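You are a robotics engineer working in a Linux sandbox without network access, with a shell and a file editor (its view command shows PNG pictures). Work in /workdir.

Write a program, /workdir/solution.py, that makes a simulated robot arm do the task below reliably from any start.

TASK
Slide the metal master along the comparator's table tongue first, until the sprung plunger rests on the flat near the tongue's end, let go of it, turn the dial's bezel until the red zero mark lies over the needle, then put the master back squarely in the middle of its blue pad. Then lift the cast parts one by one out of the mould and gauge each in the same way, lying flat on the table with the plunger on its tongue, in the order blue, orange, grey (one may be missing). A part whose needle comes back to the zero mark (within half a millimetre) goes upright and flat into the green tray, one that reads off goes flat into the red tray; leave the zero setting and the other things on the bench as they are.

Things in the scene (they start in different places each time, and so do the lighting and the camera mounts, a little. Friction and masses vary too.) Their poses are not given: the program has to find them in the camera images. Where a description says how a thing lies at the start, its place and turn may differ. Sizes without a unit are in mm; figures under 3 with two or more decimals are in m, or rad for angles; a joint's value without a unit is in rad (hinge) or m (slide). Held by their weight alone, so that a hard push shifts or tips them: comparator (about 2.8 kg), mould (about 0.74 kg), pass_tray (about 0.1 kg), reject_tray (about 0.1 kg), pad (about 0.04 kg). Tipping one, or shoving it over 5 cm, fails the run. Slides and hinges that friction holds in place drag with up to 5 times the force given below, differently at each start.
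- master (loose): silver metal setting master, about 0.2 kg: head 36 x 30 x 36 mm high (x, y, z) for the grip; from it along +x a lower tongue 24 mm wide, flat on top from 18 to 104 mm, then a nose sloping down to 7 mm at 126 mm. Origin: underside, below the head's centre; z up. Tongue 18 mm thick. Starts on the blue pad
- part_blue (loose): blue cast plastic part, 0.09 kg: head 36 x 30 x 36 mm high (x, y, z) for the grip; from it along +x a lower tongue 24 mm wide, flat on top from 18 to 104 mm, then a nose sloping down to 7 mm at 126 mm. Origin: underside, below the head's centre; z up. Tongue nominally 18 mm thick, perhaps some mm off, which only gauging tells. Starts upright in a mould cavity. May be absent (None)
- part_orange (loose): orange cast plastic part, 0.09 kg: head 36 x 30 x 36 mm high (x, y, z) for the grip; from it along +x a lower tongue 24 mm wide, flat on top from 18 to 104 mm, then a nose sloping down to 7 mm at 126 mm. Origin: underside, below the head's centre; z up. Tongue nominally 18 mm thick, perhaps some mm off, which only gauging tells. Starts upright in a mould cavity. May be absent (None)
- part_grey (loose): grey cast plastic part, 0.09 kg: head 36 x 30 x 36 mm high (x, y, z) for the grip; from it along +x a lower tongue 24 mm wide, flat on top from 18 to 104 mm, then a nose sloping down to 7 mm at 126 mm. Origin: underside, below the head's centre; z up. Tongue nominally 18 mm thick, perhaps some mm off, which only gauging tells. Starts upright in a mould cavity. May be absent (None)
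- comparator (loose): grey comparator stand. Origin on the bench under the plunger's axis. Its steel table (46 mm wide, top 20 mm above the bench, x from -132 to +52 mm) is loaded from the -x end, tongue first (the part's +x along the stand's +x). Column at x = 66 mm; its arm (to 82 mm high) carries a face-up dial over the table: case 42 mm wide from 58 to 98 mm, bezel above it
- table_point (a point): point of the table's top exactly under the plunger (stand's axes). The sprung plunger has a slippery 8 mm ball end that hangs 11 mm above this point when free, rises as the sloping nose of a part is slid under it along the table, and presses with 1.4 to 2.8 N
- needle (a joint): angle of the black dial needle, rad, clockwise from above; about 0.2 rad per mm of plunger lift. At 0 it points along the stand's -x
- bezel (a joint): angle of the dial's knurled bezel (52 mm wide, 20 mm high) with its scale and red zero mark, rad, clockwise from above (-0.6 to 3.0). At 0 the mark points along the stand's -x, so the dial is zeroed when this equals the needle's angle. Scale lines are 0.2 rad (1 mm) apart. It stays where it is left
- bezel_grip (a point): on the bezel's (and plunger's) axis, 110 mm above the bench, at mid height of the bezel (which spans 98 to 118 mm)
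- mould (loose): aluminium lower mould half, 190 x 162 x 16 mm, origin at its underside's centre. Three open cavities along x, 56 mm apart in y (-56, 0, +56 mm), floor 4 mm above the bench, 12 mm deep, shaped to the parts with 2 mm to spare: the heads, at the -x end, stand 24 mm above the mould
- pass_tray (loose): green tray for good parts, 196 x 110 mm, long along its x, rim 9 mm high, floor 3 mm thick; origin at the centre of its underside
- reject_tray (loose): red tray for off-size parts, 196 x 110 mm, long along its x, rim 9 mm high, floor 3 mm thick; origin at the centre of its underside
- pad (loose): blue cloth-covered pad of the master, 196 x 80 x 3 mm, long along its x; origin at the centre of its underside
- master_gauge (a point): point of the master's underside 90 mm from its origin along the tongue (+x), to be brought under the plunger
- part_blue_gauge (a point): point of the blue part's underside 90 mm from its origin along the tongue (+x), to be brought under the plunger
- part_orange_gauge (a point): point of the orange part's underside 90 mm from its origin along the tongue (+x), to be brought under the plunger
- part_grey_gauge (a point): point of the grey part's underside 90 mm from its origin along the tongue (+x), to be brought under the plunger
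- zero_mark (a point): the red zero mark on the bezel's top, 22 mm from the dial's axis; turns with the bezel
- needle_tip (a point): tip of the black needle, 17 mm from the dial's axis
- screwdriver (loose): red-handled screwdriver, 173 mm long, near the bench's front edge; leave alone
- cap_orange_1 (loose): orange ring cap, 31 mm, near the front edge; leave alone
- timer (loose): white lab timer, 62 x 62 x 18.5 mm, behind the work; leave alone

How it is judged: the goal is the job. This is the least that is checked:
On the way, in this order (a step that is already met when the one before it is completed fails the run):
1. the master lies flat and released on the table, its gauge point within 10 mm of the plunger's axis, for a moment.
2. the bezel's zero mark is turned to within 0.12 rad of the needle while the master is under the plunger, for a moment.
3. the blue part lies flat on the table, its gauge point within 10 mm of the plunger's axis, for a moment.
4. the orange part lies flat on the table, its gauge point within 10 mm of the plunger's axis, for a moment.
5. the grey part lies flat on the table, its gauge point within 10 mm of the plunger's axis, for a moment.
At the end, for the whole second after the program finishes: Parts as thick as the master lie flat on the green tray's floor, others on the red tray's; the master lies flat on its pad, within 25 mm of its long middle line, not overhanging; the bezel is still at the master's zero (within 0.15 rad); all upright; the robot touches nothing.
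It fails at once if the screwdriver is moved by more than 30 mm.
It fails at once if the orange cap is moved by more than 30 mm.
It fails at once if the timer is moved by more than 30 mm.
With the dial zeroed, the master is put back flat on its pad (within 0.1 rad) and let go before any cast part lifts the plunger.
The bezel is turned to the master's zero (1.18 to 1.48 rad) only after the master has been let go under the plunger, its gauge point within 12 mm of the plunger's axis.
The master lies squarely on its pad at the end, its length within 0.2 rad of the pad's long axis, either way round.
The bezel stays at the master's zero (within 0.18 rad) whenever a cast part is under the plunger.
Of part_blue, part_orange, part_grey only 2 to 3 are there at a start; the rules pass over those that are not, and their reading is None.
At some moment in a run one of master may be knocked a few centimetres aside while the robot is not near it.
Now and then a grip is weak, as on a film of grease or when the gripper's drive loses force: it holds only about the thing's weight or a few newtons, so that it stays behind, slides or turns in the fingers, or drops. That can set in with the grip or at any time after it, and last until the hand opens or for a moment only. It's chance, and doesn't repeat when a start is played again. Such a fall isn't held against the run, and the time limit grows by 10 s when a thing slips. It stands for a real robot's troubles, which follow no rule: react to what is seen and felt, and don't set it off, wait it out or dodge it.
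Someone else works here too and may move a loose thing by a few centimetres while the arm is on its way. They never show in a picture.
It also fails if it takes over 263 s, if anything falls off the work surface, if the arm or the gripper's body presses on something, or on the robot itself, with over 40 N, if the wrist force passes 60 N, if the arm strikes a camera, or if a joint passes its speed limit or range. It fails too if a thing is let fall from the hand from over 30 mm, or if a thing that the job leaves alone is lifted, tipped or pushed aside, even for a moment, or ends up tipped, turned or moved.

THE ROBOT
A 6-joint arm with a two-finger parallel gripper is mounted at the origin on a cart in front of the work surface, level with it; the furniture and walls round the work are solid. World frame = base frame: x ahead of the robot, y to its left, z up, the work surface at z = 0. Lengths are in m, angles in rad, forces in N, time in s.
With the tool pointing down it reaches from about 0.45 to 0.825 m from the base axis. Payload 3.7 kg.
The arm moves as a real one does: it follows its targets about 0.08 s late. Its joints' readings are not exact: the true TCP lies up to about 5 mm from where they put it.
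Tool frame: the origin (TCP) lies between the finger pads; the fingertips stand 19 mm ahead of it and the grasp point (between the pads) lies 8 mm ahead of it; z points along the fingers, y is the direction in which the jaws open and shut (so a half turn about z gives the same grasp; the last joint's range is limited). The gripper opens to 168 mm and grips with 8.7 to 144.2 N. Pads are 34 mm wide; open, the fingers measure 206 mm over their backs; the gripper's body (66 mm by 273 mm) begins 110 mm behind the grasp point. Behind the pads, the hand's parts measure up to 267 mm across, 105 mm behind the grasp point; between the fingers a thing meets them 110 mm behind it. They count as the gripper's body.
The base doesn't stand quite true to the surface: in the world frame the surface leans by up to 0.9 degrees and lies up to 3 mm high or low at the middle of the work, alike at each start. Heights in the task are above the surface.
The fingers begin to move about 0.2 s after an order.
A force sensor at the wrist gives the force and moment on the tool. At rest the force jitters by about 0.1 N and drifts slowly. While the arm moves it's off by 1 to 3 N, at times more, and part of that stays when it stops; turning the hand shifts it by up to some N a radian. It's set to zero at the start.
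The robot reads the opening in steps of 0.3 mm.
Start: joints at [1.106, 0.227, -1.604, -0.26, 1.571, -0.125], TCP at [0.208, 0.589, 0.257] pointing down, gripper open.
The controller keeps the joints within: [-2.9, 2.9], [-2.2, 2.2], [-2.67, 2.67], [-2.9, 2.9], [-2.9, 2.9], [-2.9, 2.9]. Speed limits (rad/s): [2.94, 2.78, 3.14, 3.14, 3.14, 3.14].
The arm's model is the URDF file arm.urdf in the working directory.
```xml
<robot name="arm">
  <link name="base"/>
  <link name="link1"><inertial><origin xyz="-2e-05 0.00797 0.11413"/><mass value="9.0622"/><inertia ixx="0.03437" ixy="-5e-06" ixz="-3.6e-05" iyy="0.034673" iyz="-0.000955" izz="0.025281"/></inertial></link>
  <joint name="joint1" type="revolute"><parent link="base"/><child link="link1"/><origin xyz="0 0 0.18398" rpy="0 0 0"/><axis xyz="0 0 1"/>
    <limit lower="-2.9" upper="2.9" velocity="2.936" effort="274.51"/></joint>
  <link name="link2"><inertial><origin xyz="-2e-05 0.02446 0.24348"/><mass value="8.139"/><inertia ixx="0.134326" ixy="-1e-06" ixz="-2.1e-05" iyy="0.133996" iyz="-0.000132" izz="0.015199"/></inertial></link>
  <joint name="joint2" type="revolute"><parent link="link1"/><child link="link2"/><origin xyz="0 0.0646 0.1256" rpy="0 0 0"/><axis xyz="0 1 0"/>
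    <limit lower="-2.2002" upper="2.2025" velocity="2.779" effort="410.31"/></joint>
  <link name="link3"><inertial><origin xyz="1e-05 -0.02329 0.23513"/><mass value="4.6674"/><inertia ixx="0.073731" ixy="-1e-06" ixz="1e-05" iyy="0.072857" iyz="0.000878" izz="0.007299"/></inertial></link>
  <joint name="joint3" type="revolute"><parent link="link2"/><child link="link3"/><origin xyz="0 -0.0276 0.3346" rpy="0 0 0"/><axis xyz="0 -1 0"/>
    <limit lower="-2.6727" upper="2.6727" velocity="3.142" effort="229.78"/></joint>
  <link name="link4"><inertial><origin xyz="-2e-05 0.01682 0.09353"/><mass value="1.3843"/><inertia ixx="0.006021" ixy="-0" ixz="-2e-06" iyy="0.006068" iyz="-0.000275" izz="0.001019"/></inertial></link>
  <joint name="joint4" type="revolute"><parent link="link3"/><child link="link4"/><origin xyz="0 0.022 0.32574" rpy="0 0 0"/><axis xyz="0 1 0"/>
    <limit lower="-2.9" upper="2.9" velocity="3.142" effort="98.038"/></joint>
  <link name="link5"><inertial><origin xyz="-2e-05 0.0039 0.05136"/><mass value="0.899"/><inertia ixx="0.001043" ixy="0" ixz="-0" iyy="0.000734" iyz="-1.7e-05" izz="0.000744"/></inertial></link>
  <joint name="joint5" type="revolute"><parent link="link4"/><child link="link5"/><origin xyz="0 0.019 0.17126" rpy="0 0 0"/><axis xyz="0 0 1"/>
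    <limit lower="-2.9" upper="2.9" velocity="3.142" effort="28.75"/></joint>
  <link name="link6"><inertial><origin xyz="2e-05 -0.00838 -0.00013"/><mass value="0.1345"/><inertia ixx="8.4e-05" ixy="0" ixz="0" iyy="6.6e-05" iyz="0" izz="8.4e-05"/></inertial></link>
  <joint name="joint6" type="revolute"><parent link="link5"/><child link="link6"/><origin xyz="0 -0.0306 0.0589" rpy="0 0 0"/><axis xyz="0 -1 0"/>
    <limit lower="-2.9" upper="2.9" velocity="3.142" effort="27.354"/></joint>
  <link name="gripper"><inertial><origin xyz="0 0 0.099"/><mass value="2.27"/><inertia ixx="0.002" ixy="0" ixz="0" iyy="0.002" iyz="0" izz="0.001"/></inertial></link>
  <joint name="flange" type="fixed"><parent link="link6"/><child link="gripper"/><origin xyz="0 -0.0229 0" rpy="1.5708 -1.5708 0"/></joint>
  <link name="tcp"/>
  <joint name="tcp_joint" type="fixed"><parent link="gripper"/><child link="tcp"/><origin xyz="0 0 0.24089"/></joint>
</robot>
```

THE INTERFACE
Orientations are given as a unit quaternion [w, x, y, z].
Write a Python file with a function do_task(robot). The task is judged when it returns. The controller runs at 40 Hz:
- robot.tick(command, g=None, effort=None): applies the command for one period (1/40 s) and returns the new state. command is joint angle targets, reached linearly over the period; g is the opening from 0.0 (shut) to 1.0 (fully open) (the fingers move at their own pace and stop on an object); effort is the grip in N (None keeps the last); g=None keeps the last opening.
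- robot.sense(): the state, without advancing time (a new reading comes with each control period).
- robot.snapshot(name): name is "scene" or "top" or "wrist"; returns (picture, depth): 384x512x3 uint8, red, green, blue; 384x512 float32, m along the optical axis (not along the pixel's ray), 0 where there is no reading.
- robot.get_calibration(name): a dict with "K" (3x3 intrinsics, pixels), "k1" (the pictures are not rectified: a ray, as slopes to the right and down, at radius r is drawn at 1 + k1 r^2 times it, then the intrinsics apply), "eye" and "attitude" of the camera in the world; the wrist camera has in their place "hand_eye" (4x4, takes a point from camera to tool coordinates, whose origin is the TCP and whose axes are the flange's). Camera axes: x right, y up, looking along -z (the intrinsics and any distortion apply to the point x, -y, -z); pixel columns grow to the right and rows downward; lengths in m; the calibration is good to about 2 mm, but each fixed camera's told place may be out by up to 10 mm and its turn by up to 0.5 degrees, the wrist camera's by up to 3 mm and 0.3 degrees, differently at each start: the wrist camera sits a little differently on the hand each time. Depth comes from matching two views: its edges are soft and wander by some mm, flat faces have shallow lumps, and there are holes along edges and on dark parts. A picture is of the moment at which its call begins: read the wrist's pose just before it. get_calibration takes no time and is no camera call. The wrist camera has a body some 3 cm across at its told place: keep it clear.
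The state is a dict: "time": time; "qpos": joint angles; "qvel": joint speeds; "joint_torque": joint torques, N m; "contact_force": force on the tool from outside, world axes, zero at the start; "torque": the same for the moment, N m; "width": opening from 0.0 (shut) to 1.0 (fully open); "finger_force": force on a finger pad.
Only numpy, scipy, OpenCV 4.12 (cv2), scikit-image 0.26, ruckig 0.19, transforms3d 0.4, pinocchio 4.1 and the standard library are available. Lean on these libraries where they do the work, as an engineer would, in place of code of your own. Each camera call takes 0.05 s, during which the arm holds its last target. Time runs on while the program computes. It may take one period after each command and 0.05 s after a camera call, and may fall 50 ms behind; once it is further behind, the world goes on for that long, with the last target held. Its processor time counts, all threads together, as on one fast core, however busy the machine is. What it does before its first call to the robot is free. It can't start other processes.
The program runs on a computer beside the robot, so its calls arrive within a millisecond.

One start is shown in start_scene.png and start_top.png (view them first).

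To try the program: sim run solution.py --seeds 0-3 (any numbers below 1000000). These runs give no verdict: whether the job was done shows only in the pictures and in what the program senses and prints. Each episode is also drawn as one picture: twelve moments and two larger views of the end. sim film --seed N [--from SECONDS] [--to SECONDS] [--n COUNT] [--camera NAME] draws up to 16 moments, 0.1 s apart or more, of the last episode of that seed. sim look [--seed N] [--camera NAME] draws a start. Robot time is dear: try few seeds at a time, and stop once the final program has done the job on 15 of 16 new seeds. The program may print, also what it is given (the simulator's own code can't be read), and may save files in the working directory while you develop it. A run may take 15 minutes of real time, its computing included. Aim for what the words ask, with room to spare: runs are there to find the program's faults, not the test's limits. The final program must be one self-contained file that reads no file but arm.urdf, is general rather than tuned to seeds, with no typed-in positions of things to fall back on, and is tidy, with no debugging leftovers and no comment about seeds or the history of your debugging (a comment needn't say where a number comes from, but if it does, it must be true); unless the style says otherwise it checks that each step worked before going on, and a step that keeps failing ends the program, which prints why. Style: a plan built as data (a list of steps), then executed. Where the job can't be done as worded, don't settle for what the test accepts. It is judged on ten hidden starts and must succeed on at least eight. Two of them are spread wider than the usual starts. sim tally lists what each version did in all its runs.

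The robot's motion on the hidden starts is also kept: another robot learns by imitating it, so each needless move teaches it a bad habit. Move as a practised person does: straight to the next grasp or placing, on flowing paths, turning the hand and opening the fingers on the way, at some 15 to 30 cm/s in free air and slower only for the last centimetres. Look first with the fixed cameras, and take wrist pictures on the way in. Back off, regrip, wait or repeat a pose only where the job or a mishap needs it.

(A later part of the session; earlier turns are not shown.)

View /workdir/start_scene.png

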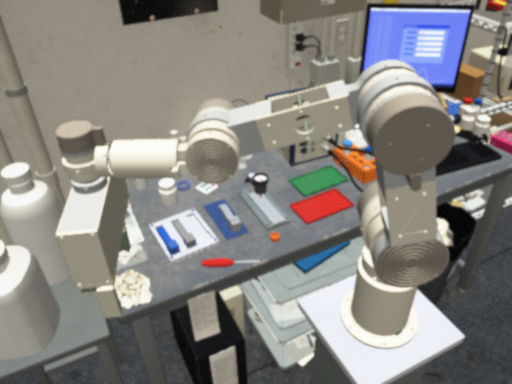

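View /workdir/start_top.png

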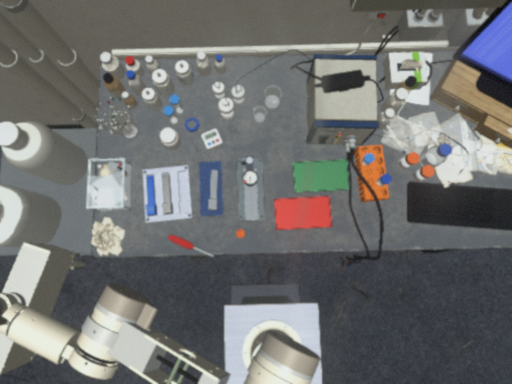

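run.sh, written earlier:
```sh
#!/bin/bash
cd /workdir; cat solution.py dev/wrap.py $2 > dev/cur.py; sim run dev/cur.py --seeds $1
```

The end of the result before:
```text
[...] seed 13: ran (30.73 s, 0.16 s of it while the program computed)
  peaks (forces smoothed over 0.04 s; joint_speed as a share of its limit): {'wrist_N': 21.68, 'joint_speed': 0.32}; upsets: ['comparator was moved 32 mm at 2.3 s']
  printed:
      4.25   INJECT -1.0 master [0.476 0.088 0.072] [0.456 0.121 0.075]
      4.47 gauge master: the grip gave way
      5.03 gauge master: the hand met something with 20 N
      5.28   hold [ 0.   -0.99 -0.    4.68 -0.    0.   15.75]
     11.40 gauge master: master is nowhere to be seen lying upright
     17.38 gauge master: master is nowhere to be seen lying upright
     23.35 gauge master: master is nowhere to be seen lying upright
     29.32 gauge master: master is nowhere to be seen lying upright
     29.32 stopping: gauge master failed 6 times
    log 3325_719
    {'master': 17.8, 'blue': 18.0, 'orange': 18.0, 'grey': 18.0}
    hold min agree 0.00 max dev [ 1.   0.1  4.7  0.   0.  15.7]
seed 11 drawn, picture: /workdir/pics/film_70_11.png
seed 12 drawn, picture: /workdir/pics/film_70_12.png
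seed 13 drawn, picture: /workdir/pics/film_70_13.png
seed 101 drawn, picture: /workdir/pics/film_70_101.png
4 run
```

```bash
cd /workdir && cat dev/pics.py; python dev/pics.py 3065_836:16.5:25 3109_778:14:19 3325_719:4:8; python dev/lg.py 3325_719 4.2 6 2 | cut -c1-130 >/tmp/x; cat /tmp/x; python dev/pics.py 3065_836:17.5:25 3109_778:14:19 3325_719:4:8
```

View /workdir/o.png

```text
from ld import *
ims=[]
for a in sys.argv[1:]:
    k,t0,t1=a.split(':');d=load(k)
    for n,s,p,poses in d['pics']:
        if n=='wrist' and float(t0)<=s['time']<=float(t1):
            im=p[0][:290,:,::-1].copy();cv2.putText(im,'%s %.2f'%(k[:4],s['time']),(5,20),0,.7,(0,255,255),2);ims.append(im)
ims=ims[:28]
while len(ims)%4:ims.append(0*ims[0])
cv2.imwrite('o.png',np.vstack([np.hstack(ims[i:i+4]) for i in range(0,len(ims),4)]))
4.22 [460.9 113.3  73.2] -0.04 [-5.6 -8.1] [-6.7 12.5  2.4] F [ 0.5  1.2 -2.3] w 29.8/0.0 f 60.0
4.28 [465.  106.2  72.8] -0.05 [-6.1 -8. ] [-6.3 10.5  1.7] F [-0.2 -1.4 -2.8] w 29.8/31.7 f 60.0
4.38 [468.2 100.1  72.6] -0.05 [-6.4 -7.9] [-3.3  3.8  0.2] F [ 0.8 -1.4 -2.9] w 29.8/0.0 f 60.0
4.42 [470.3  94.9  72.4] -0.06 [-6.5 -8. ] [-3.8  5.9 -0.1] F [ 0.   0.4 -2.3] w 29.8/0.0 f 60.0
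4.47 [471.3  90.3  72.3] -0.06 [-6.4 -8.1] [-2.7  7.   0.1] F [ 0.4  0.4 -0.1] w 30.4/0.0 f 0.0
4.53 [472.1  87.1  72.2] -0.06 [-6.3 -8.2] [-1.6  6.2  0.3] F [-0.1 -0.2 -0.8] w 31.4/0.0 f 0.5
4.58 [472.6  84.6  72.2] -0.06 [-6.2 -8.2] [-0.9  4.8  0.4] F [0.  1.9 5.4] w 30.4/0.0 f 6.1
4.62 [472.9  82.8  72.1] -0.06 [-6.1 -8.3] [-0.2  3.5  0.7] F [1.1 0.6 1.8] w 25.4/0.0 f 1.3
4.67 [473.   81.8  72.1] -0.06 [-6.1 -8.3] [0.7 2.4 1.2] F [-3.1  3.1 15.1] w 18.7/0.0 f 12.9
4.72 [474.1  83.5  73.6] -0.06 [-9.9 -6.2] [ 0.4 -0.3  0.1] F [-5.4  5.8 23.3] w 11.4/0.0 f 35.1
4.78 [474.   83.6  74.1] -0.06 [-9.9 -6.2] [1.3 0.4 0.3] F [-2.3  8.3 13.7] w 7.0/0.0 f 48.2
4.83 [473.9  83.7  74.6] -0.06 [-9.9 -6.2] [1.5 1.  0.3] F [0.5 6.1 6.1] w 5.4/0.0 f 46.0
4.88 [473.7  83.8  75.3] -0.06 [-9.9 -6.2] [ 1.4  1.2 -0. ] F [1.1 5.1 2.8] w 4.4/0.0 f 44.7
4.92 [473.6  83.9  75.7] -0.06 [-9.9 -6.2] [ 1.1  1.1 -0.1] F [1.1 4.  1.8] w 4.1/0.0 f 44.1
4.97 [473.6  83.9  76.1] -0.06 [-9.9 -6.2] [ 0.9  0.8 -0. ] F [0.5 3.2 1. ] w 4.1/0.0 f 43.4
5.03 [473.5  84.   76.2] -0.06 [-9.9 -6.2] [0.7 0.5 0.2] F [0.5 3.  0.7] w 3.8/0.0 f 43.4
5.08 [473.5  84.   76.3] -0.06 [-9.9 -6.2] [0.7 0.3 0.5] F [0.5 2.9 0.9] w 3.8/0.0 f 43.7
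5.12 [473.5  84.   76.3] -0.06 [-9.9 -6.2] [0.6 0.3 0.5] F [0.9 2.9 0.8] w 3.8/0.0 f 43.6
5.17 [473.5  84.   76.4] -0.06 [-9.9 -6.2] [0.6 0.2 0.5] F [1.3 3.2 1. ] w 3.8/0.0 f 43.8
5.22 [473.5  84.   76.4] -0.06 [-9.9 -6.2] [0.5 0.2 0.4] F [1.3 3.1 1.3] w 3.8/0.0 f 43.9
5.28 [473.5  84.   76.4] -0.06 [-9.9 -6.2] [0.5 0.1 0.4] F [1.5 3.4 1.6] w 3.8/0.0 f 44.1
5.38 [473.5  84.   76.4] -0.06 [-9.9 -6.2] [0.5 0.1 0.4] F [1.7 3.3 2.1] w 3.8/37.0 f 44.3
5.42 [473.5  84.   76.4] -0.06 [-9.9 -6.2] [0.5 0.1 0.4] F [1.5 3.2 2.2] w 3.8/37.0 f 44.4
5.47 [473.5  84.   76.4] -0.06 [-9.9 -6.2] [0.5 0.1 0.4] F [1.5 3.4 2.4] w 3.8/37.0 f 44.4
5.53 [473.5  84.   76.4] -0.06 [-9.9 -6.2] [0.4 0.1 0.4] F [1.6 3.4 2.4] w 3.8/37.0 f 44.5
5.58 [473.5  84.   76.4] -0.06 [-9.9 -6.2] [ 0.3 -0.5  0.2] F [0.7 0.1 0.2] w 7.3/37.0 f 0.0
5.62 [473.5  84.   76.4] -0.06 [-9.9 -6.2] [-0.  -0.8 -0. ] F [0.1 0.3 0.1] w 13.3/37.0 f 0.0
5.67 [473.5  84.   76.4] -0.06 [-9.9 -6.2] [-0.1 -0.8 -0.1] F [ 0.3  0.3 -0. ] w 20.6/37.0 f 0.0
5.72 [473.5  84.   76.4] -0.06 [-9.9 -6.2] [-0.2 -0.8 -0.1] F [0.4 0.4 0.1] w 28.2/37.0 f 0.0
5.78 [473.5  84.   76.4] -0.06 [-9.9 -6.2] [-0.2 -0.8 -0.1] F [0.4 0.4 0.1] w 33.9/37.0 f 0.0
5.88 [473.5  84.   76.5] -0.06 [-9.9 -6.2] [-0.2 -0.8 -0.2] F [0.5 0.4 0.2] w 36.8/37.0 f 0.0
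5.92 [473.5  84.   77.1] -0.06 [-9.9 -6.2] [-0.2 -0.8 -0.9] F [0.6 0.5 0.4] w 36.8/37.0 f 0.0
5.97 [473.5  84.   78.3] -0.06 [-9.9 -6.2] [-0.6 -0.8 -2.2] F [0.5 0.5 0.2] w 37.1/37.0 f 0.0
```

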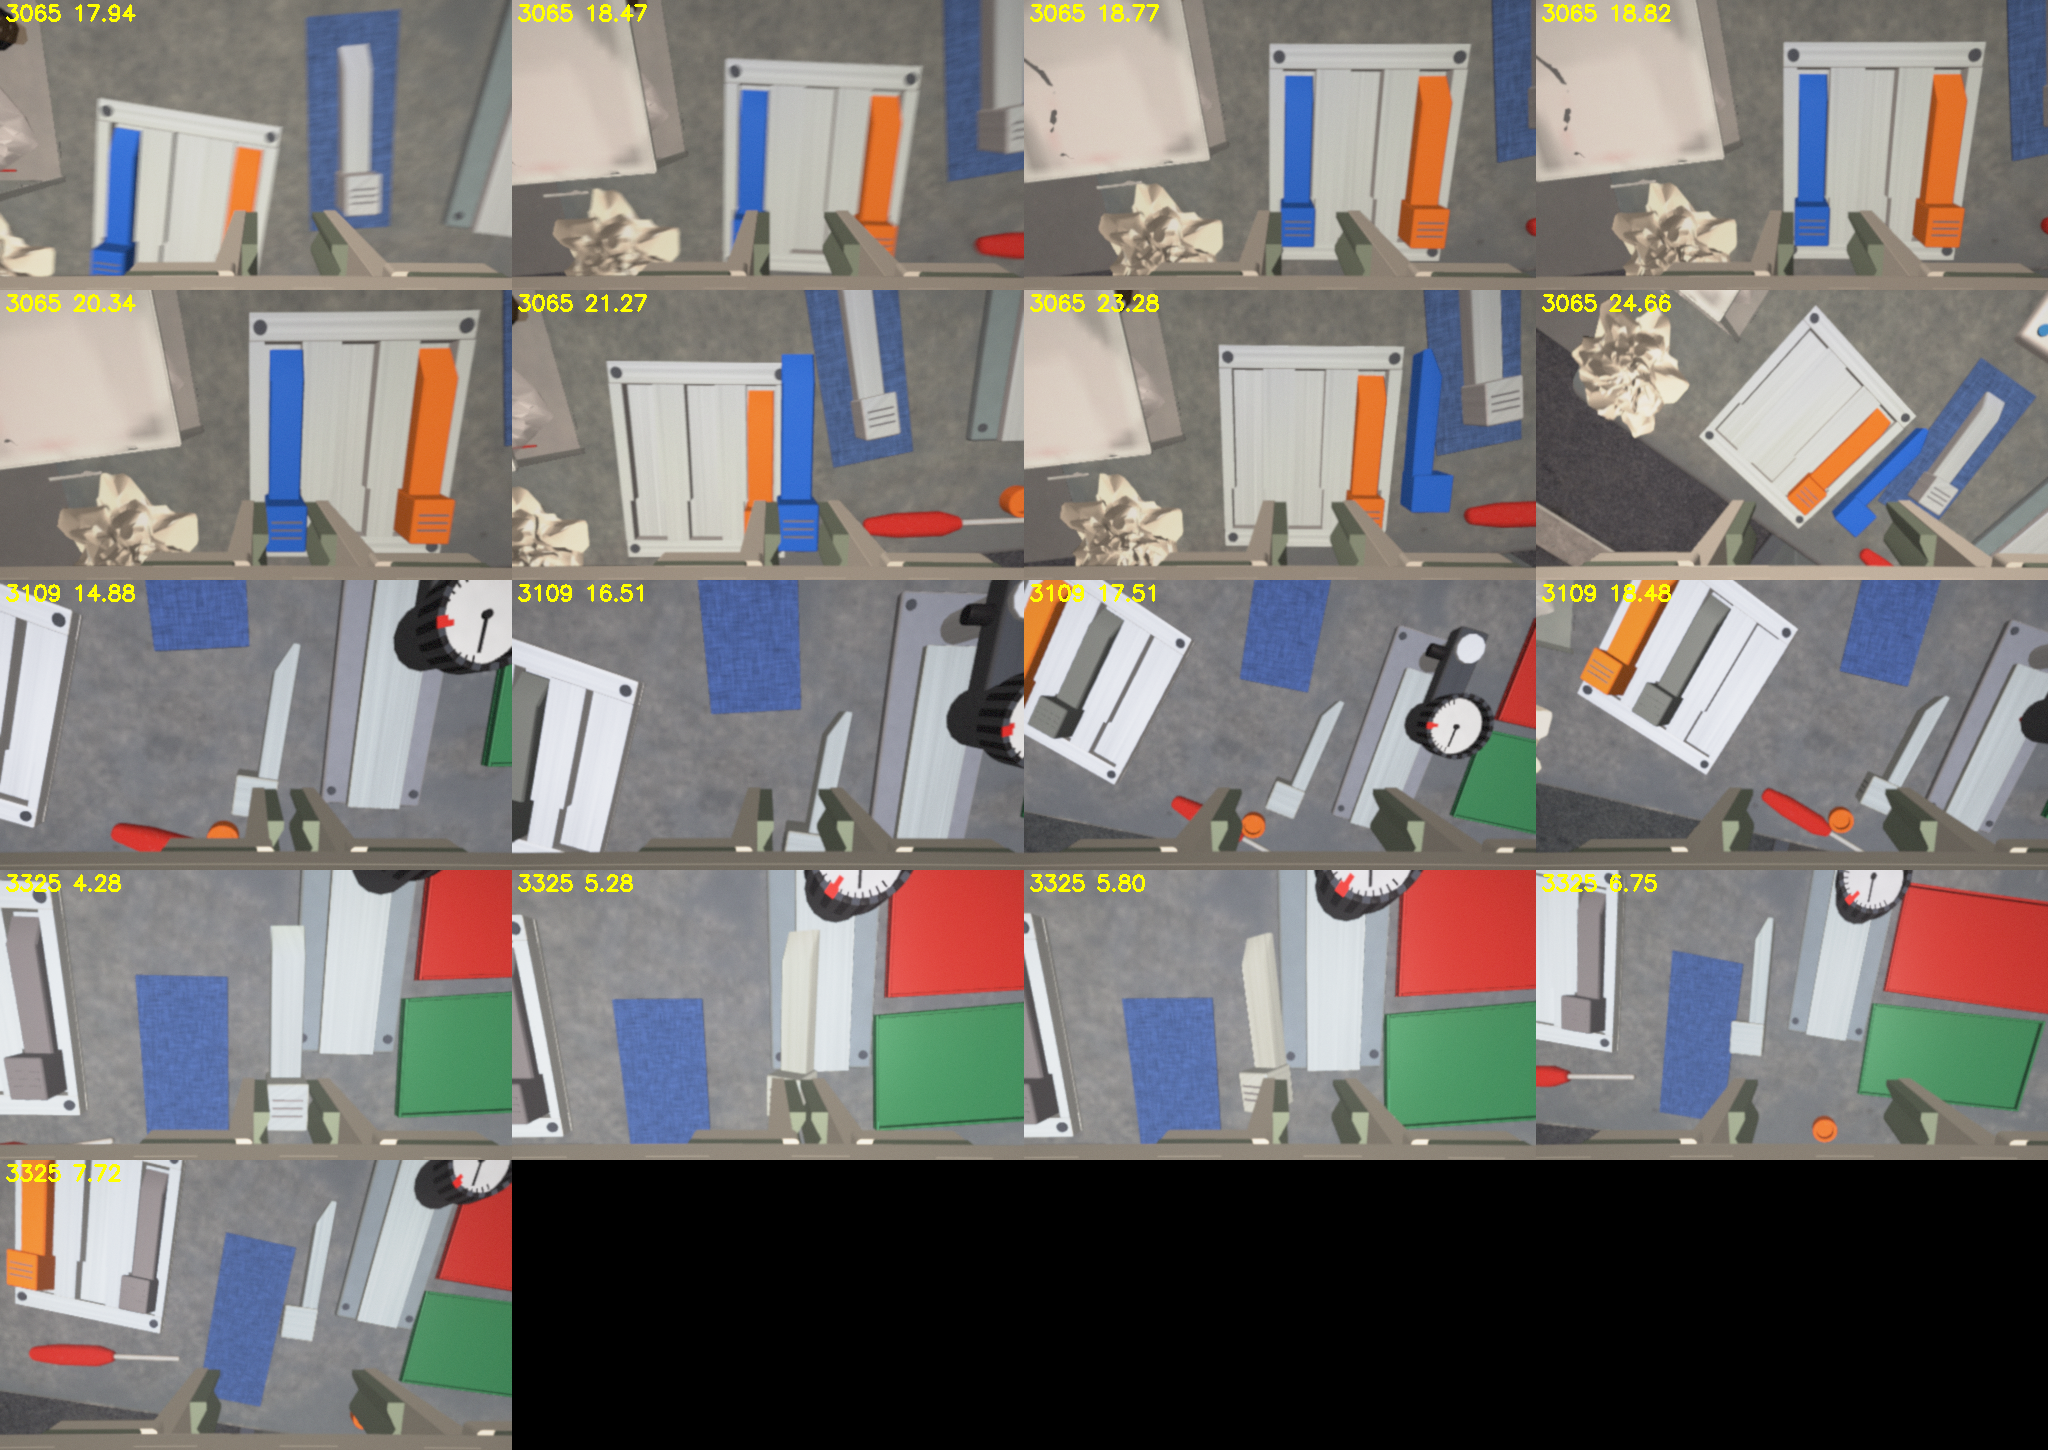

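```bash
cd /workdir && cat > dev/e.py <<'E'
from ed import Ed
with Ed() as rep:
    rep("        arm.run(leaving=0.36)\n","        arm.run(leaving=0.28 if watch in PARTS else 0.36)      # a finger hides a head until nearly over it\n")
    rep('''            view = self.look()
            self.see(view, watch)
            if not reachable''','''            view = self.look()
            if not self.scene.track(view, watch):
                self.arm.run()
                view = self.look()
                self.see(view, watch)
            if not reachable''')
    rep('''        if self.held and (arm.firm or not self.grounded()):
            with suppress(Mishap):
                self.look()
                arm.gripping, arm.least_squeeze = True, arm.least_squeeze if arm.firm else 0.0
                return
''','''        if self.held and (arm.firm or not self.grounded()):
            with suppress(Mishap):
                self.look()
                if not arm.firm:
                    arm.least_squeeze = 0.0
                arm.gripping = True
                return
''')
E
python dev/e.py; sim run solution.py --seeds 107-110
```

```text
seed 107: ran (49.67 s, 0.12 s of it while the program computed)
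  peaks (forces smoothed over 0.04 s; joint_speed as a share of its limit): {'wrist_N': 10.92, 'joint_speed': 0.76}; upsets: ['master knocked at 25.6 s']
  printed:
    gauge master: the grip gave way
    dial zeroed at 1.32 rad, needle at 1.33 rad
    blue reads -0.10 mm: green tray
    orange reads +3.89 mm: red tray
    the master has been knocked aside
    done
seed 108: ran (44.17 s, 0.24 s of it while the program computed)
  peaks (forces smoothed over 0.04 s; joint_speed as a share of its limit): {'wrist_N': 7.92, 'joint_speed': 0.62}; upsets: ['comparator was moved 27 mm at 2.6 s', 'master knocked at 34.8 s']
  printed:
    dial zeroed at 1.32 rad, needle at 1.33 rad
    orange reads +3.93 mm: red tray
    grey reads -0.07 mm: green tray
    the master has been knocked aside
    done
seed 109: ran (47.98 s, 0.13 s of it while the program computed)
  peaks (forces smoothed over 0.04 s; joint_speed as a share of its limit): {'wrist_N': 7.22, 'joint_speed': 0.6}
  printed:
    dial zeroed at 1.32 rad, needle at 1.32 rad
    blue reads -0.10 mm: green tray
    orange reads +3.90 mm: red tray
    grey reads -0.10 mm: green tray
    done
seed 110: ran (51.67 s, 0.22 s of it while the program computed)
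  peaks (forces smoothed over 0.04 s; joint_speed as a share of its limit): {'wrist_N': 21.6, 'joint_speed': 0.66}; upsets: ['master knocked at 42.3 s']
  printed:
    gauge master: the grip gave way
    gauge master: the grip gave way
    dial zeroed at 1.34 rad, needle at 1.34 rad
    blue reads -0.14 mm: green tray
    orange reads +3.85 mm: red tray
    the master has been knocked aside
    done
seed 107 drawn, picture: /workdir/pics/film_74_107.png
seed 108 drawn, picture: /workdir/pics/film_74_108.png
seed 109 drawn, picture: /workdir/pics/film_74_109.png
seed 110 drawn, picture: /workdir/pics/film_74_110.png
4 run
```

```bash
cd /workdir && cat > dev/ends.py <<'E'
import sys,glob,cv2,numpy as np,os
ims=[]
for s in sys.argv[1:]:
    f=max(glob.glob('pics/film_*_%s.png'%s),key=os.path.getmtime);im=cv2.imread(f)[675:]
    top=cv2.resize(im[150:320,730:1050],None,fx=2.647,fy=2.647,interpolation=cv2.INTER_CUBIC)[:450];a=np.hstack([im[:top.shape[0],:600],top])[:,:];a=cv2.resize(a,None,fx=.7,fy=.7,interpolation=cv2.INTER_AREA);cv2.putText(a,s,(150,25),0,.8,(0,255,255),2);ims.append(a)
while len(ims)%2:ims.append(0*ims[0])
cv2.imwrite('o.png',np.vstack([np.hstack(ims[i:i+2]) for i in range(0,len(ims),2)]))
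E
sim run solution.py --seeds 111-114; python dev/ends.py 107 108 109 110 111 112 113 114
```

View /workdir/o.png

```text
seed 111: ran (51.43 s, 0.08 s of it while the program computed)
  peaks (forces smoothed over 0.04 s; joint_speed as a share of its limit): {'wrist_N': 16.2, 'joint_speed': 0.77}; upsets: ['master knocked at 29.7 s']
  printed:
    dial zeroed at 1.34 rad, needle at 1.33 rad
    stow master: the grip gave way
    orange reads +3.86 mm: red tray
    gauge grey: the grip gave way
    grey reads -0.15 mm: green tray
    the master has been knocked aside
    done
seed 112: ran (43.7 s, 0.07 s of it while the program computed)
  peaks (forces smoothed over 0.04 s; joint_speed as a share of its limit): {'wrist_N': 14.51, 'joint_speed': 0.52}; upsets: ['master knocked at 34.7 s']
  printed:
    dial zeroed at 1.30 rad, needle at 1.33 rad
    gauge blue: the grip gave way
    blue reads +0.02 mm: green tray
    orange reads +4.00 mm: red tray
    the master has been knocked aside
    done
seed 113: ran (41.22 s, 0.07 s of it while the program computed)
  peaks (forces smoothed over 0.04 s; joint_speed as a share of its limit): {'wrist_N': 10.79, 'joint_speed': 0.63}
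  printed:
    dial zeroed at 1.32 rad, needle at 1.33 rad
    gauge blue: the grip gave way
    blue reads -0.12 mm: green tray
    orange reads +3.86 mm: red tray
    stow orange: the grip gave way
    done
seed 114: ran (49.04 s, 0.22 s of it while the program computed)
  peaks (forces smoothed over 0.04 s; joint_speed as a share of its limit): {'wrist_N': 48.83, 'joint_speed': 0.66}
  printed:
    gauge master: the grip gave way
    dial zeroed at 1.32 rad, needle at 1.33 rad
    stow master: the grip gave way
    orange reads +3.91 mm: red tray
    grey reads -0.07 mm: green tray
    stow grey: the hand met something with 40 N
    stow grey: the hand met something with 56 N
    stow grey: the hand met something with 36 N
    stow grey: the hand met something with 57 N
    stow grey: the hand met something with 58 N
    stow grey: the hand met something with 58 N
    stopping: stow grey failed 6 times
seed 111 drawn, picture: /workdir/pics/film_78_111.png
seed 112 drawn, picture: /workdir/pics/film_78_112.png
seed 113 drawn, picture: /workdir/pics/film_78_113.png
seed 114 drawn, picture: /workdir/pics/film_78_114.png
4 run
```

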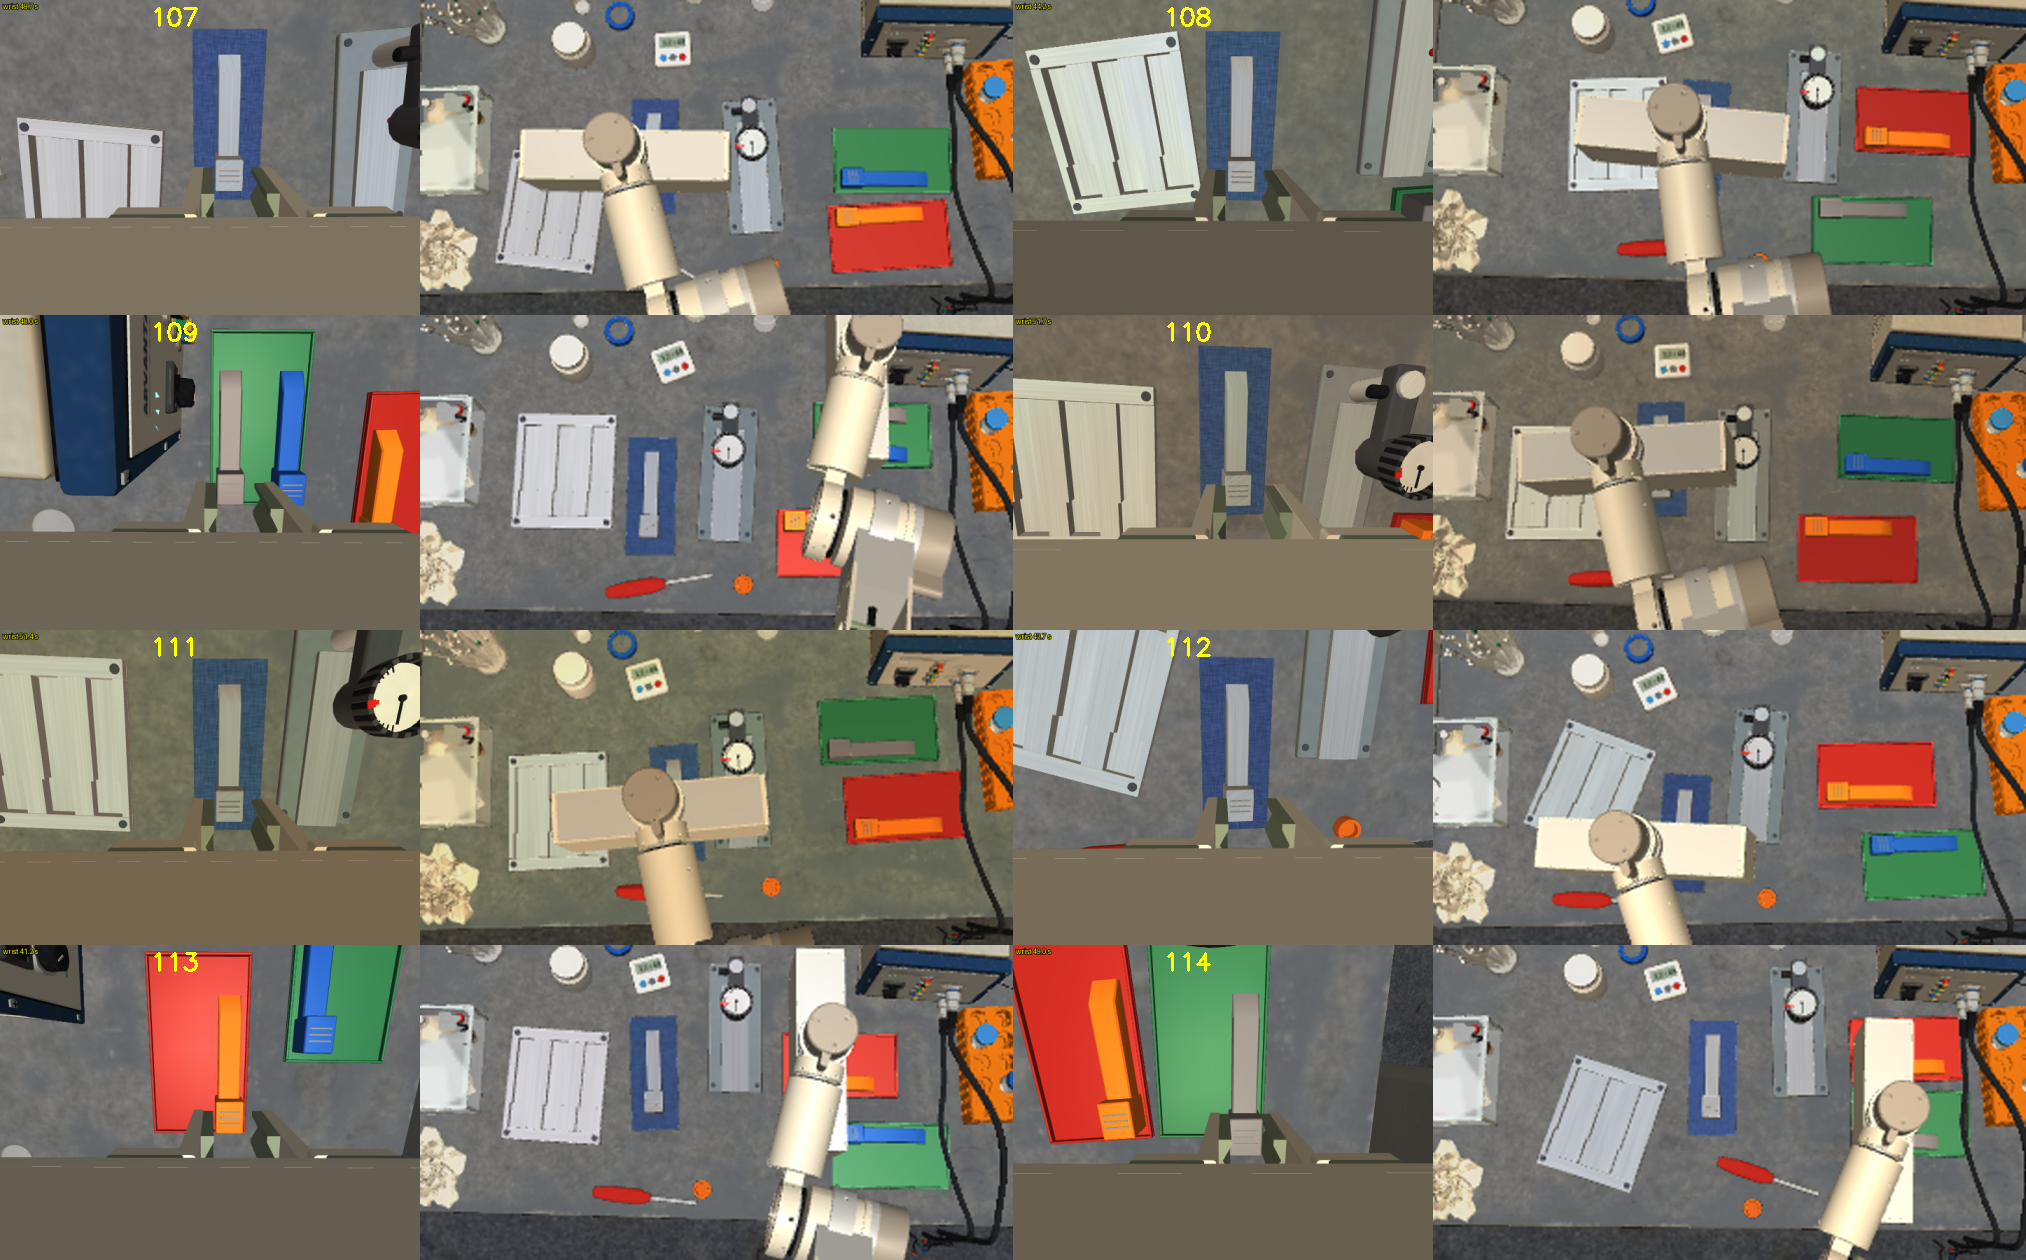

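```bash
cd /workdir && dev/run.sh 114 | tee /tmp/o; K=$(grep -o 'log [0-9_]*' /tmp/o | cut -c5-); T=$(grep 'met some' /tmp/o | head -1 | awk '{print $1}'); python dev/lg.py $K $(python -c "print($T-1.5,$T+1.8)") 2 | cut -c1-140
```

View /workdir/pics/film_78_114.png

```text
seed 114: ran (47.17 s, 0.24 s of it while the program computed)
  peaks (forces smoothed over 0.04 s; joint_speed as a share of its limit): {'wrist_N': 52.16, 'joint_speed': 0.66}
  printed:
     10.97 dial zeroed at 1.32 rad, needle at 1.32 rad
     22.07 orange reads +3.91 mm: red tray
     22.07   grip orange [1.571 0.026 0.    0.048]
     34.77 grey reads -0.07 mm: green tray
     38.04 stow grey: the hand met something with 56 N
     39.59 stow grey: the hand met something with 56 N
     41.12 stow grey: the hand met something with 36 N
     42.67 stow grey: the hand met something with 59 N
     44.24 stow grey: the hand met something with 60 N
     45.82 stow grey: the hand met something with 61 N
     45.82 stopping: stow grey failed 6 times
    log 3145_730
    {'master': 17.9, 'blue': 18.0, 'orange': 22.0, 'grey': 17.9}
    hold min agree 0.93 max dev [0.7 0.4 0.6 0.  0.  8. ]
seed 114 drawn, picture: /workdir/pics/film_79_114.png
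1 run
36.57 [494.3 -64.5  92.2] -0.70 [-3.4 -4.3] [3.3 6.9 3.6] F [-0.2  0.4 -1.8] w 29.8/0.0 f 60.0
36.62 [492.2 -69.   90.2] -0.77 [-3.8 -3.9] [3.2 6.9 4. ] F [-0.4 -0.6 -1.5] w 29.8/0.0 f 60.0
36.67 [490.1 -73.5  88. ] -0.85 [-4.2 -3.5] [3.3 6.9 4.5] F [ 0.4 -1.  -1.2] w 29.8/0.0 f 60.0
36.72 [487.9 -78.   85.7] -0.93 [-4.5 -3.2] [3.3 6.9 4.8] F [ 0.4 -1.  -1.1] w 29.8/0.0 f 60.0
36.77 [485.8 -82.5  83.3] -1.00 [-4.9 -2.8] [3.3 6.9 5. ] F [-0.1  0.2 -1.2] w 29.8/0.0 f 60.0
36.82 [483.7 -87.   80.9] -1.08 [-5.3 -2.4] [3.2 6.9 5. ] F [ 1.   0.4 -1.2] w 29.8/0.0 f 60.0
36.87 [481.6 -91.4  78.4] -1.15 [-5.7 -2. ] [3.2 6.9 4.8] F [-0.4 -0.7 -1.1] w 29.8/0.0 f 60.0
36.92 [479.5 -95.8  76.1] -1.23 [-6.1 -1.7] [3.  6.9 4.6] F [-0.8  0.3 -1.2] w 29.8/0.0 f 60.0
36.97 [ 477.6 -100.    73.9] -1.30 [-6.5 -1.3] [2.9 6.7 4.3] F [-2.1  1.5 -1.4] w 29.8/0.0 f 60.0
37.02 [ 475.7 -104.    71.8] -1.37 [-6.8 -1. ] [2.7 6.4 3.9] F [-1.6 -0.8 -1.5] w 29.8/0.0 f 60.0
37.07 [ 474.1 -107.5   70.1] -1.43 [-7.1 -0.7] [2.3 5.9 3.5] F [-1.  -0.3 -2.3] w 29.8/0.0 f 60.0
37.12 [ 472.6 -110.5   68.6] -1.48 [-7.4 -0.5] [2.  5.2 2.9] F [-0.7  0.  -0.5] w 29.8/0.0 f 60.0
37.22 [ 471.1 -113.1   67.2] -1.52 [-8. -0.] [0.6 2.5 1.3] F [-0.5 -0.8 -1.6] w 29.8/0.0 f 60.0
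37.27 [ 469.8 -115.    65.8] -1.55 [-8.7  0.4] [1.5 3.  2.2] F [ 0.6  0.1 -0.7] w 29.8/0.0 f 60.0
37.32 [ 468.6 -116.4   64.2] -1.58 [-9.5  0.9] [2.  2.8 3.2] F [ 0.2 -0.  -0.6] w 29.8/0.0 f 60.0
37.37 [ 467.8 -117.4   62.4] -1.59 [-10.    1.2] [1.8 2.  3.9] F [ 0.3 -0.3 -0.6] w 29.8/0.0 f 60.0
37.42 [ 467.2 -118.    60.1] -1.60 [-10.5   1.4] [1.4 1.3 4.7] F [-1.  -0.6 -0.4] w 29.8/0.0 f 60.0
37.47 [ 466.9 -118.3   57.5] -1.60 [-10.6   1.6] [1.  0.6 5.3] F [-0.5 -0.4 -0.6] w 29.8/0.0 f 60.0
37.52 [ 466.8 -118.5   54.8] -1.61 [-10.7   1.6] [0.7 0.2 5.6] F [-0.5 -0.2 -0.5] w 29.8/0.0 f 60.0
37.57 [ 466.7 -118.6   52.1] -1.61 [-10.8   1.6] [0.5 0.1 5.3] F [-0.5  0.4 -0.5] w 29.8/0.0 f 60.0
37.62 [ 466.7 -118.6   49.6] -1.61 [-10.8   1.7] [0.3 0.2 4.6] F [-0.2 -0.1 -1.1] w 29.8/0.0 f 60.0
37.67 [ 466.7 -118.7   47.4] -1.61 [-10.8   1.7] [-0.1  0.4  3.3] F [-0.4 -0.3 -1. ] w 29.8/0.0 f 60.0
37.72 [ 466.6 -118.7   45.8] -1.61 [-10.8   1.7] [0.3 0.3 2.6] F [-11.1   7.7  53.6] w 29.8/0.0 f 60.0
37.77 [ 466.9 -118.3   48.7] -1.61 [-10.3   2.2] [ 2.2 -0.4 -0.4] F [-4.7  5.  53.7] w 29.8/0.0 f 60.0
37.82 [ 466.8 -118.3   49.2] -1.61 [-10.3   2.2] [ 2.6 -0.5 -0.6] F [ 4.4 -1.7 21.3] w 29.8/0.0 f 60.0
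37.87 [ 466.6 -118.2   49.9] -1.61 [-10.3   2.2] [ 1.7 -0.5 -1. ] F [ 0.4 -0.5  4.5] w 29.8/0.0 f 60.0
37.92 [ 466.5 -118.1   50.4] -1.61 [-10.3   2.2] [ 0.6 -0.3 -1.4] F [-1.1 -0.2 -1.5] w 29.8/0.0 f 60.0
37.97 [ 466.4 -118.1   50.9] -1.61 [-10.3   2.2] [-0.1 -0.  -1.5] F [-1.1 -0.3 -1.2] w 29.8/0.0 f 60.0
38.02 [ 466.4 -118.    51.1] -1.61 [-10.3   2.2] [-0.2  0.  -1.3] F [-0.9 -0.1 -1.1] w 29.8/0.0 f 60.0
38.07 [ 466.4 -118.    51.2] -1.61 [-10.3   2.2] [-0.2 -0.  -0.8] F [-0.6 -0.1 -1. ] w 29.8/0.0 f 60.0
38.12 [ 466.4 -118.    51.3] -1.61 [-10.3   2.2] [-0.1 -0.1 -0.5] F [-0.5 -0.2 -1.1] w 29.8/0.0 f 60.0
38.17 [ 466.4 -118.    51.3] -1.61 [-10.3   2.2] [-0.1 -0.1 -0.4] F [-0.4 -0.1 -1. ] w 29.8/0.0 f 60.0
38.22 [ 466.4 -118.    51.3] -1.61 [-10.3   2.2] [-0.2 -0.1 -0.4] F [-0.8  0.  -1.2] w 29.8/0.0 f 60.0
38.27 [ 466.4 -118.    51.3] -1.61 [-10.3   2.2] [-0.2 -0.  -0.4] F [-0.7 -0.1 -1.4] w 29.8/0.0 f 60.0
38.37 [ 466.4 -118.    51.5] -1.61 [-10.3   2.2] [-0.3 -0.  -0.5] F [-0.6 -0.2 -1.4] w 29.8/0.0 f 60.0
38.42 [ 466.4 -118.    52. ] -1.61 [-10.3   2.2] [-0.3 -0.  -1.1] F [-0.4 -0.2 -1.2] w 29.8/0.0 f 60.0
38.47 [ 466.4 -118.    53.1] -1.61 [-10.3   2.2] [-0.6  0.1 -2.1] F [-0.7 -0.4 -1.4] w 29.8/0.0 f 60.0
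38.52 [ 466.4 -118.    54.7] -1.61 [-10.3   2.2] [-1.   0.2 -3.3] F [-0.9 -0.1 -1.5] w 29.8/0.0 f 60.0
38.57 [ 466.4 -118.    56.7] -1.61 [-10.3   2.2] [-1.4  0.4 -4.4] F [-1.2 -0.2 -1.7] w 29.8/0.0 f 60.0
38.62 [ 466.4 -118.    58.9] -1.61 [-10.3   2.2] [-1.4  0.5 -4.8] F [-1.2  0.4 -1.5] w 29.8/0.0 f 60.0
38.67 [ 466.4 -118.    60.9] -1.61 [-10.3   2.2] [-1.1  0.4 -4.2] F [-1.3  0.2 -1.4] w 29.8/0.0 f 60.0
38.77 [ 466.6 -118.2   62.2] -1.61 [-10.3   1.9] [ 0.5 -0.1 -0. ] F [-0.2  0.1  0.7] w 29.8/0.0 f 60.0
38.82 [ 466.7 -118.4   62.8] -1.61 [-10.3   1.7] [ 0.6 -0.1  0.6] F [-0.6 -0.2 -0.5] w 29.8/0.0 f 60.0
38.87 [ 466.9 -118.5   62.4] -1.61 [-10.2   1.5] [0.4 0.1 1.3] F [-0.8 -0.  -0.9] w 29.8/0.0 f 60.0
38.92 [ 467.  -118.6   61.2] -1.61 [-10.3   1.4] [0.4 0.1 2.5] F [-0.5 -0.2 -0.3] w 29.8/0.0 f 60.0
38.97 [ 467.  -118.7   59.4] -1.61 [-10.3   1.3] [0.5 0.1 3.8] F [-0.7 -0.1 -0.2] w 29.8/0.0 f 60.0
39.02 [ 467.  -118.7   57. ] -1.61 [-10.3   1.3] [ 0.9 -0.1  4.9] F [-0.6  0.2 -0.6] w 29.8/0.0 f 60.0
39.07 [ 467.  -118.7   54.4] -1.61 [-10.3   1.3] [ 1.4 -0.3  5.5] F [-0.  -0.2 -0.1] w 29.8/0.0 f 60.0
39.12 [ 467.  -118.7   51.8] -1.61 [-10.3   1.3] [ 1.3 -0.3  5.3] F [-0.5 -0.5 -0.4] w 29.8/0.0 f 60.0
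39.17 [ 467.1 -118.7   49.3] -1.61 [-10.3   1.3] [ 0.8 -0.   4.3] F [-0.2 -0.1 -0.9] w 29.8/0.0 f 60.0
39.22 [ 467.1 -118.7   47.2] -1.61 [-10.3   1.3] [0.1 0.3 2.9] F [-0.7  0.1 -1.2] w 29.8/0.0 f 60.0
39.27 [ 467.1 -118.7   45.9] -1.61 [-10.3   1.3] [0.9 0.1 2.3] F [-8.8  7.9 53.9] w 29.8/0.0 f 60.0
39.32 [ 467.9 -118.5   48.6] -1.61 [-10.2   2.7] [ 1.9 -0.4 -0.4] F [-7.5  6.  56.5] w 29.8/0.0 f 60.0
39.37 [ 467.8 -118.5   49.1] -1.61 [-10.2   2.7] [ 2.4 -0.5 -0.6] F [ 4.4  0.5 23.7] w 29.8/0.0 f 60.0
39.42 [ 467.7 -118.4   49.8] -1.61 [-10.2   2.7] [ 1.8 -0.6 -1. ] F [ 1.2 -0.4  7. ] w 29.8/0.0 f 60.0
39.47 [ 467.6 -118.3   50.3] -1.61 [-10.2   2.7] [ 0.8 -0.5 -1.4] F [-0.5  0.1 -0.3] w 29.8/0.0 f 60.0
39.52 [ 467.6 -118.2   50.8] -1.61 [-10.2   2.7] [ 0.  -0.2 -1.7] F [-0.5  0.3 -1.3] w 29.8/0.0 f 60.0
39.57 [ 467.5 -118.2   51. ] -1.61 [-10.2   2.7] [-0.3 -0.1 -1.6] F [-0.6  0.3 -1.3] w 29.8/0.0 f 60.0
39.62 [ 467.5 -118.2   51.1] -1.61 [-10.2   2.7] [-0.3 -0.1 -1.2] F [-0.7  0.2 -1. ] w 29.8/0.0 f 60.0
39.67 [ 467.5 -118.2   51.2] -1.61 [-10.2   2.7] [-0.2 -0.2 -0.7] F [-0.6 -0.1 -0.9] w 29.8/0.0 f 60.0
39.72 [ 467.5 -118.2   51.2] -1.61 [-10.2   2.7] [-0.1 -0.2 -0.5] F [-0.3 -0.1 -0.9] w 29.8/0.0 f 60.0
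39.77 [ 467.5 -118.2   51.2] -1.61 [-10.2   2.7] [-0.1 -0.2 -0.4] F [-0.5 -0.1 -1. ] w 29.8/0.0 f 60.0
39.82 [ 467.5 -118.2   51.2] -1.61 [-10.2   2.7] [-0.1 -0.2 -0.3] F [-0.6 -0.2 -1. ] w 29.8/0.0 f 60.0
```

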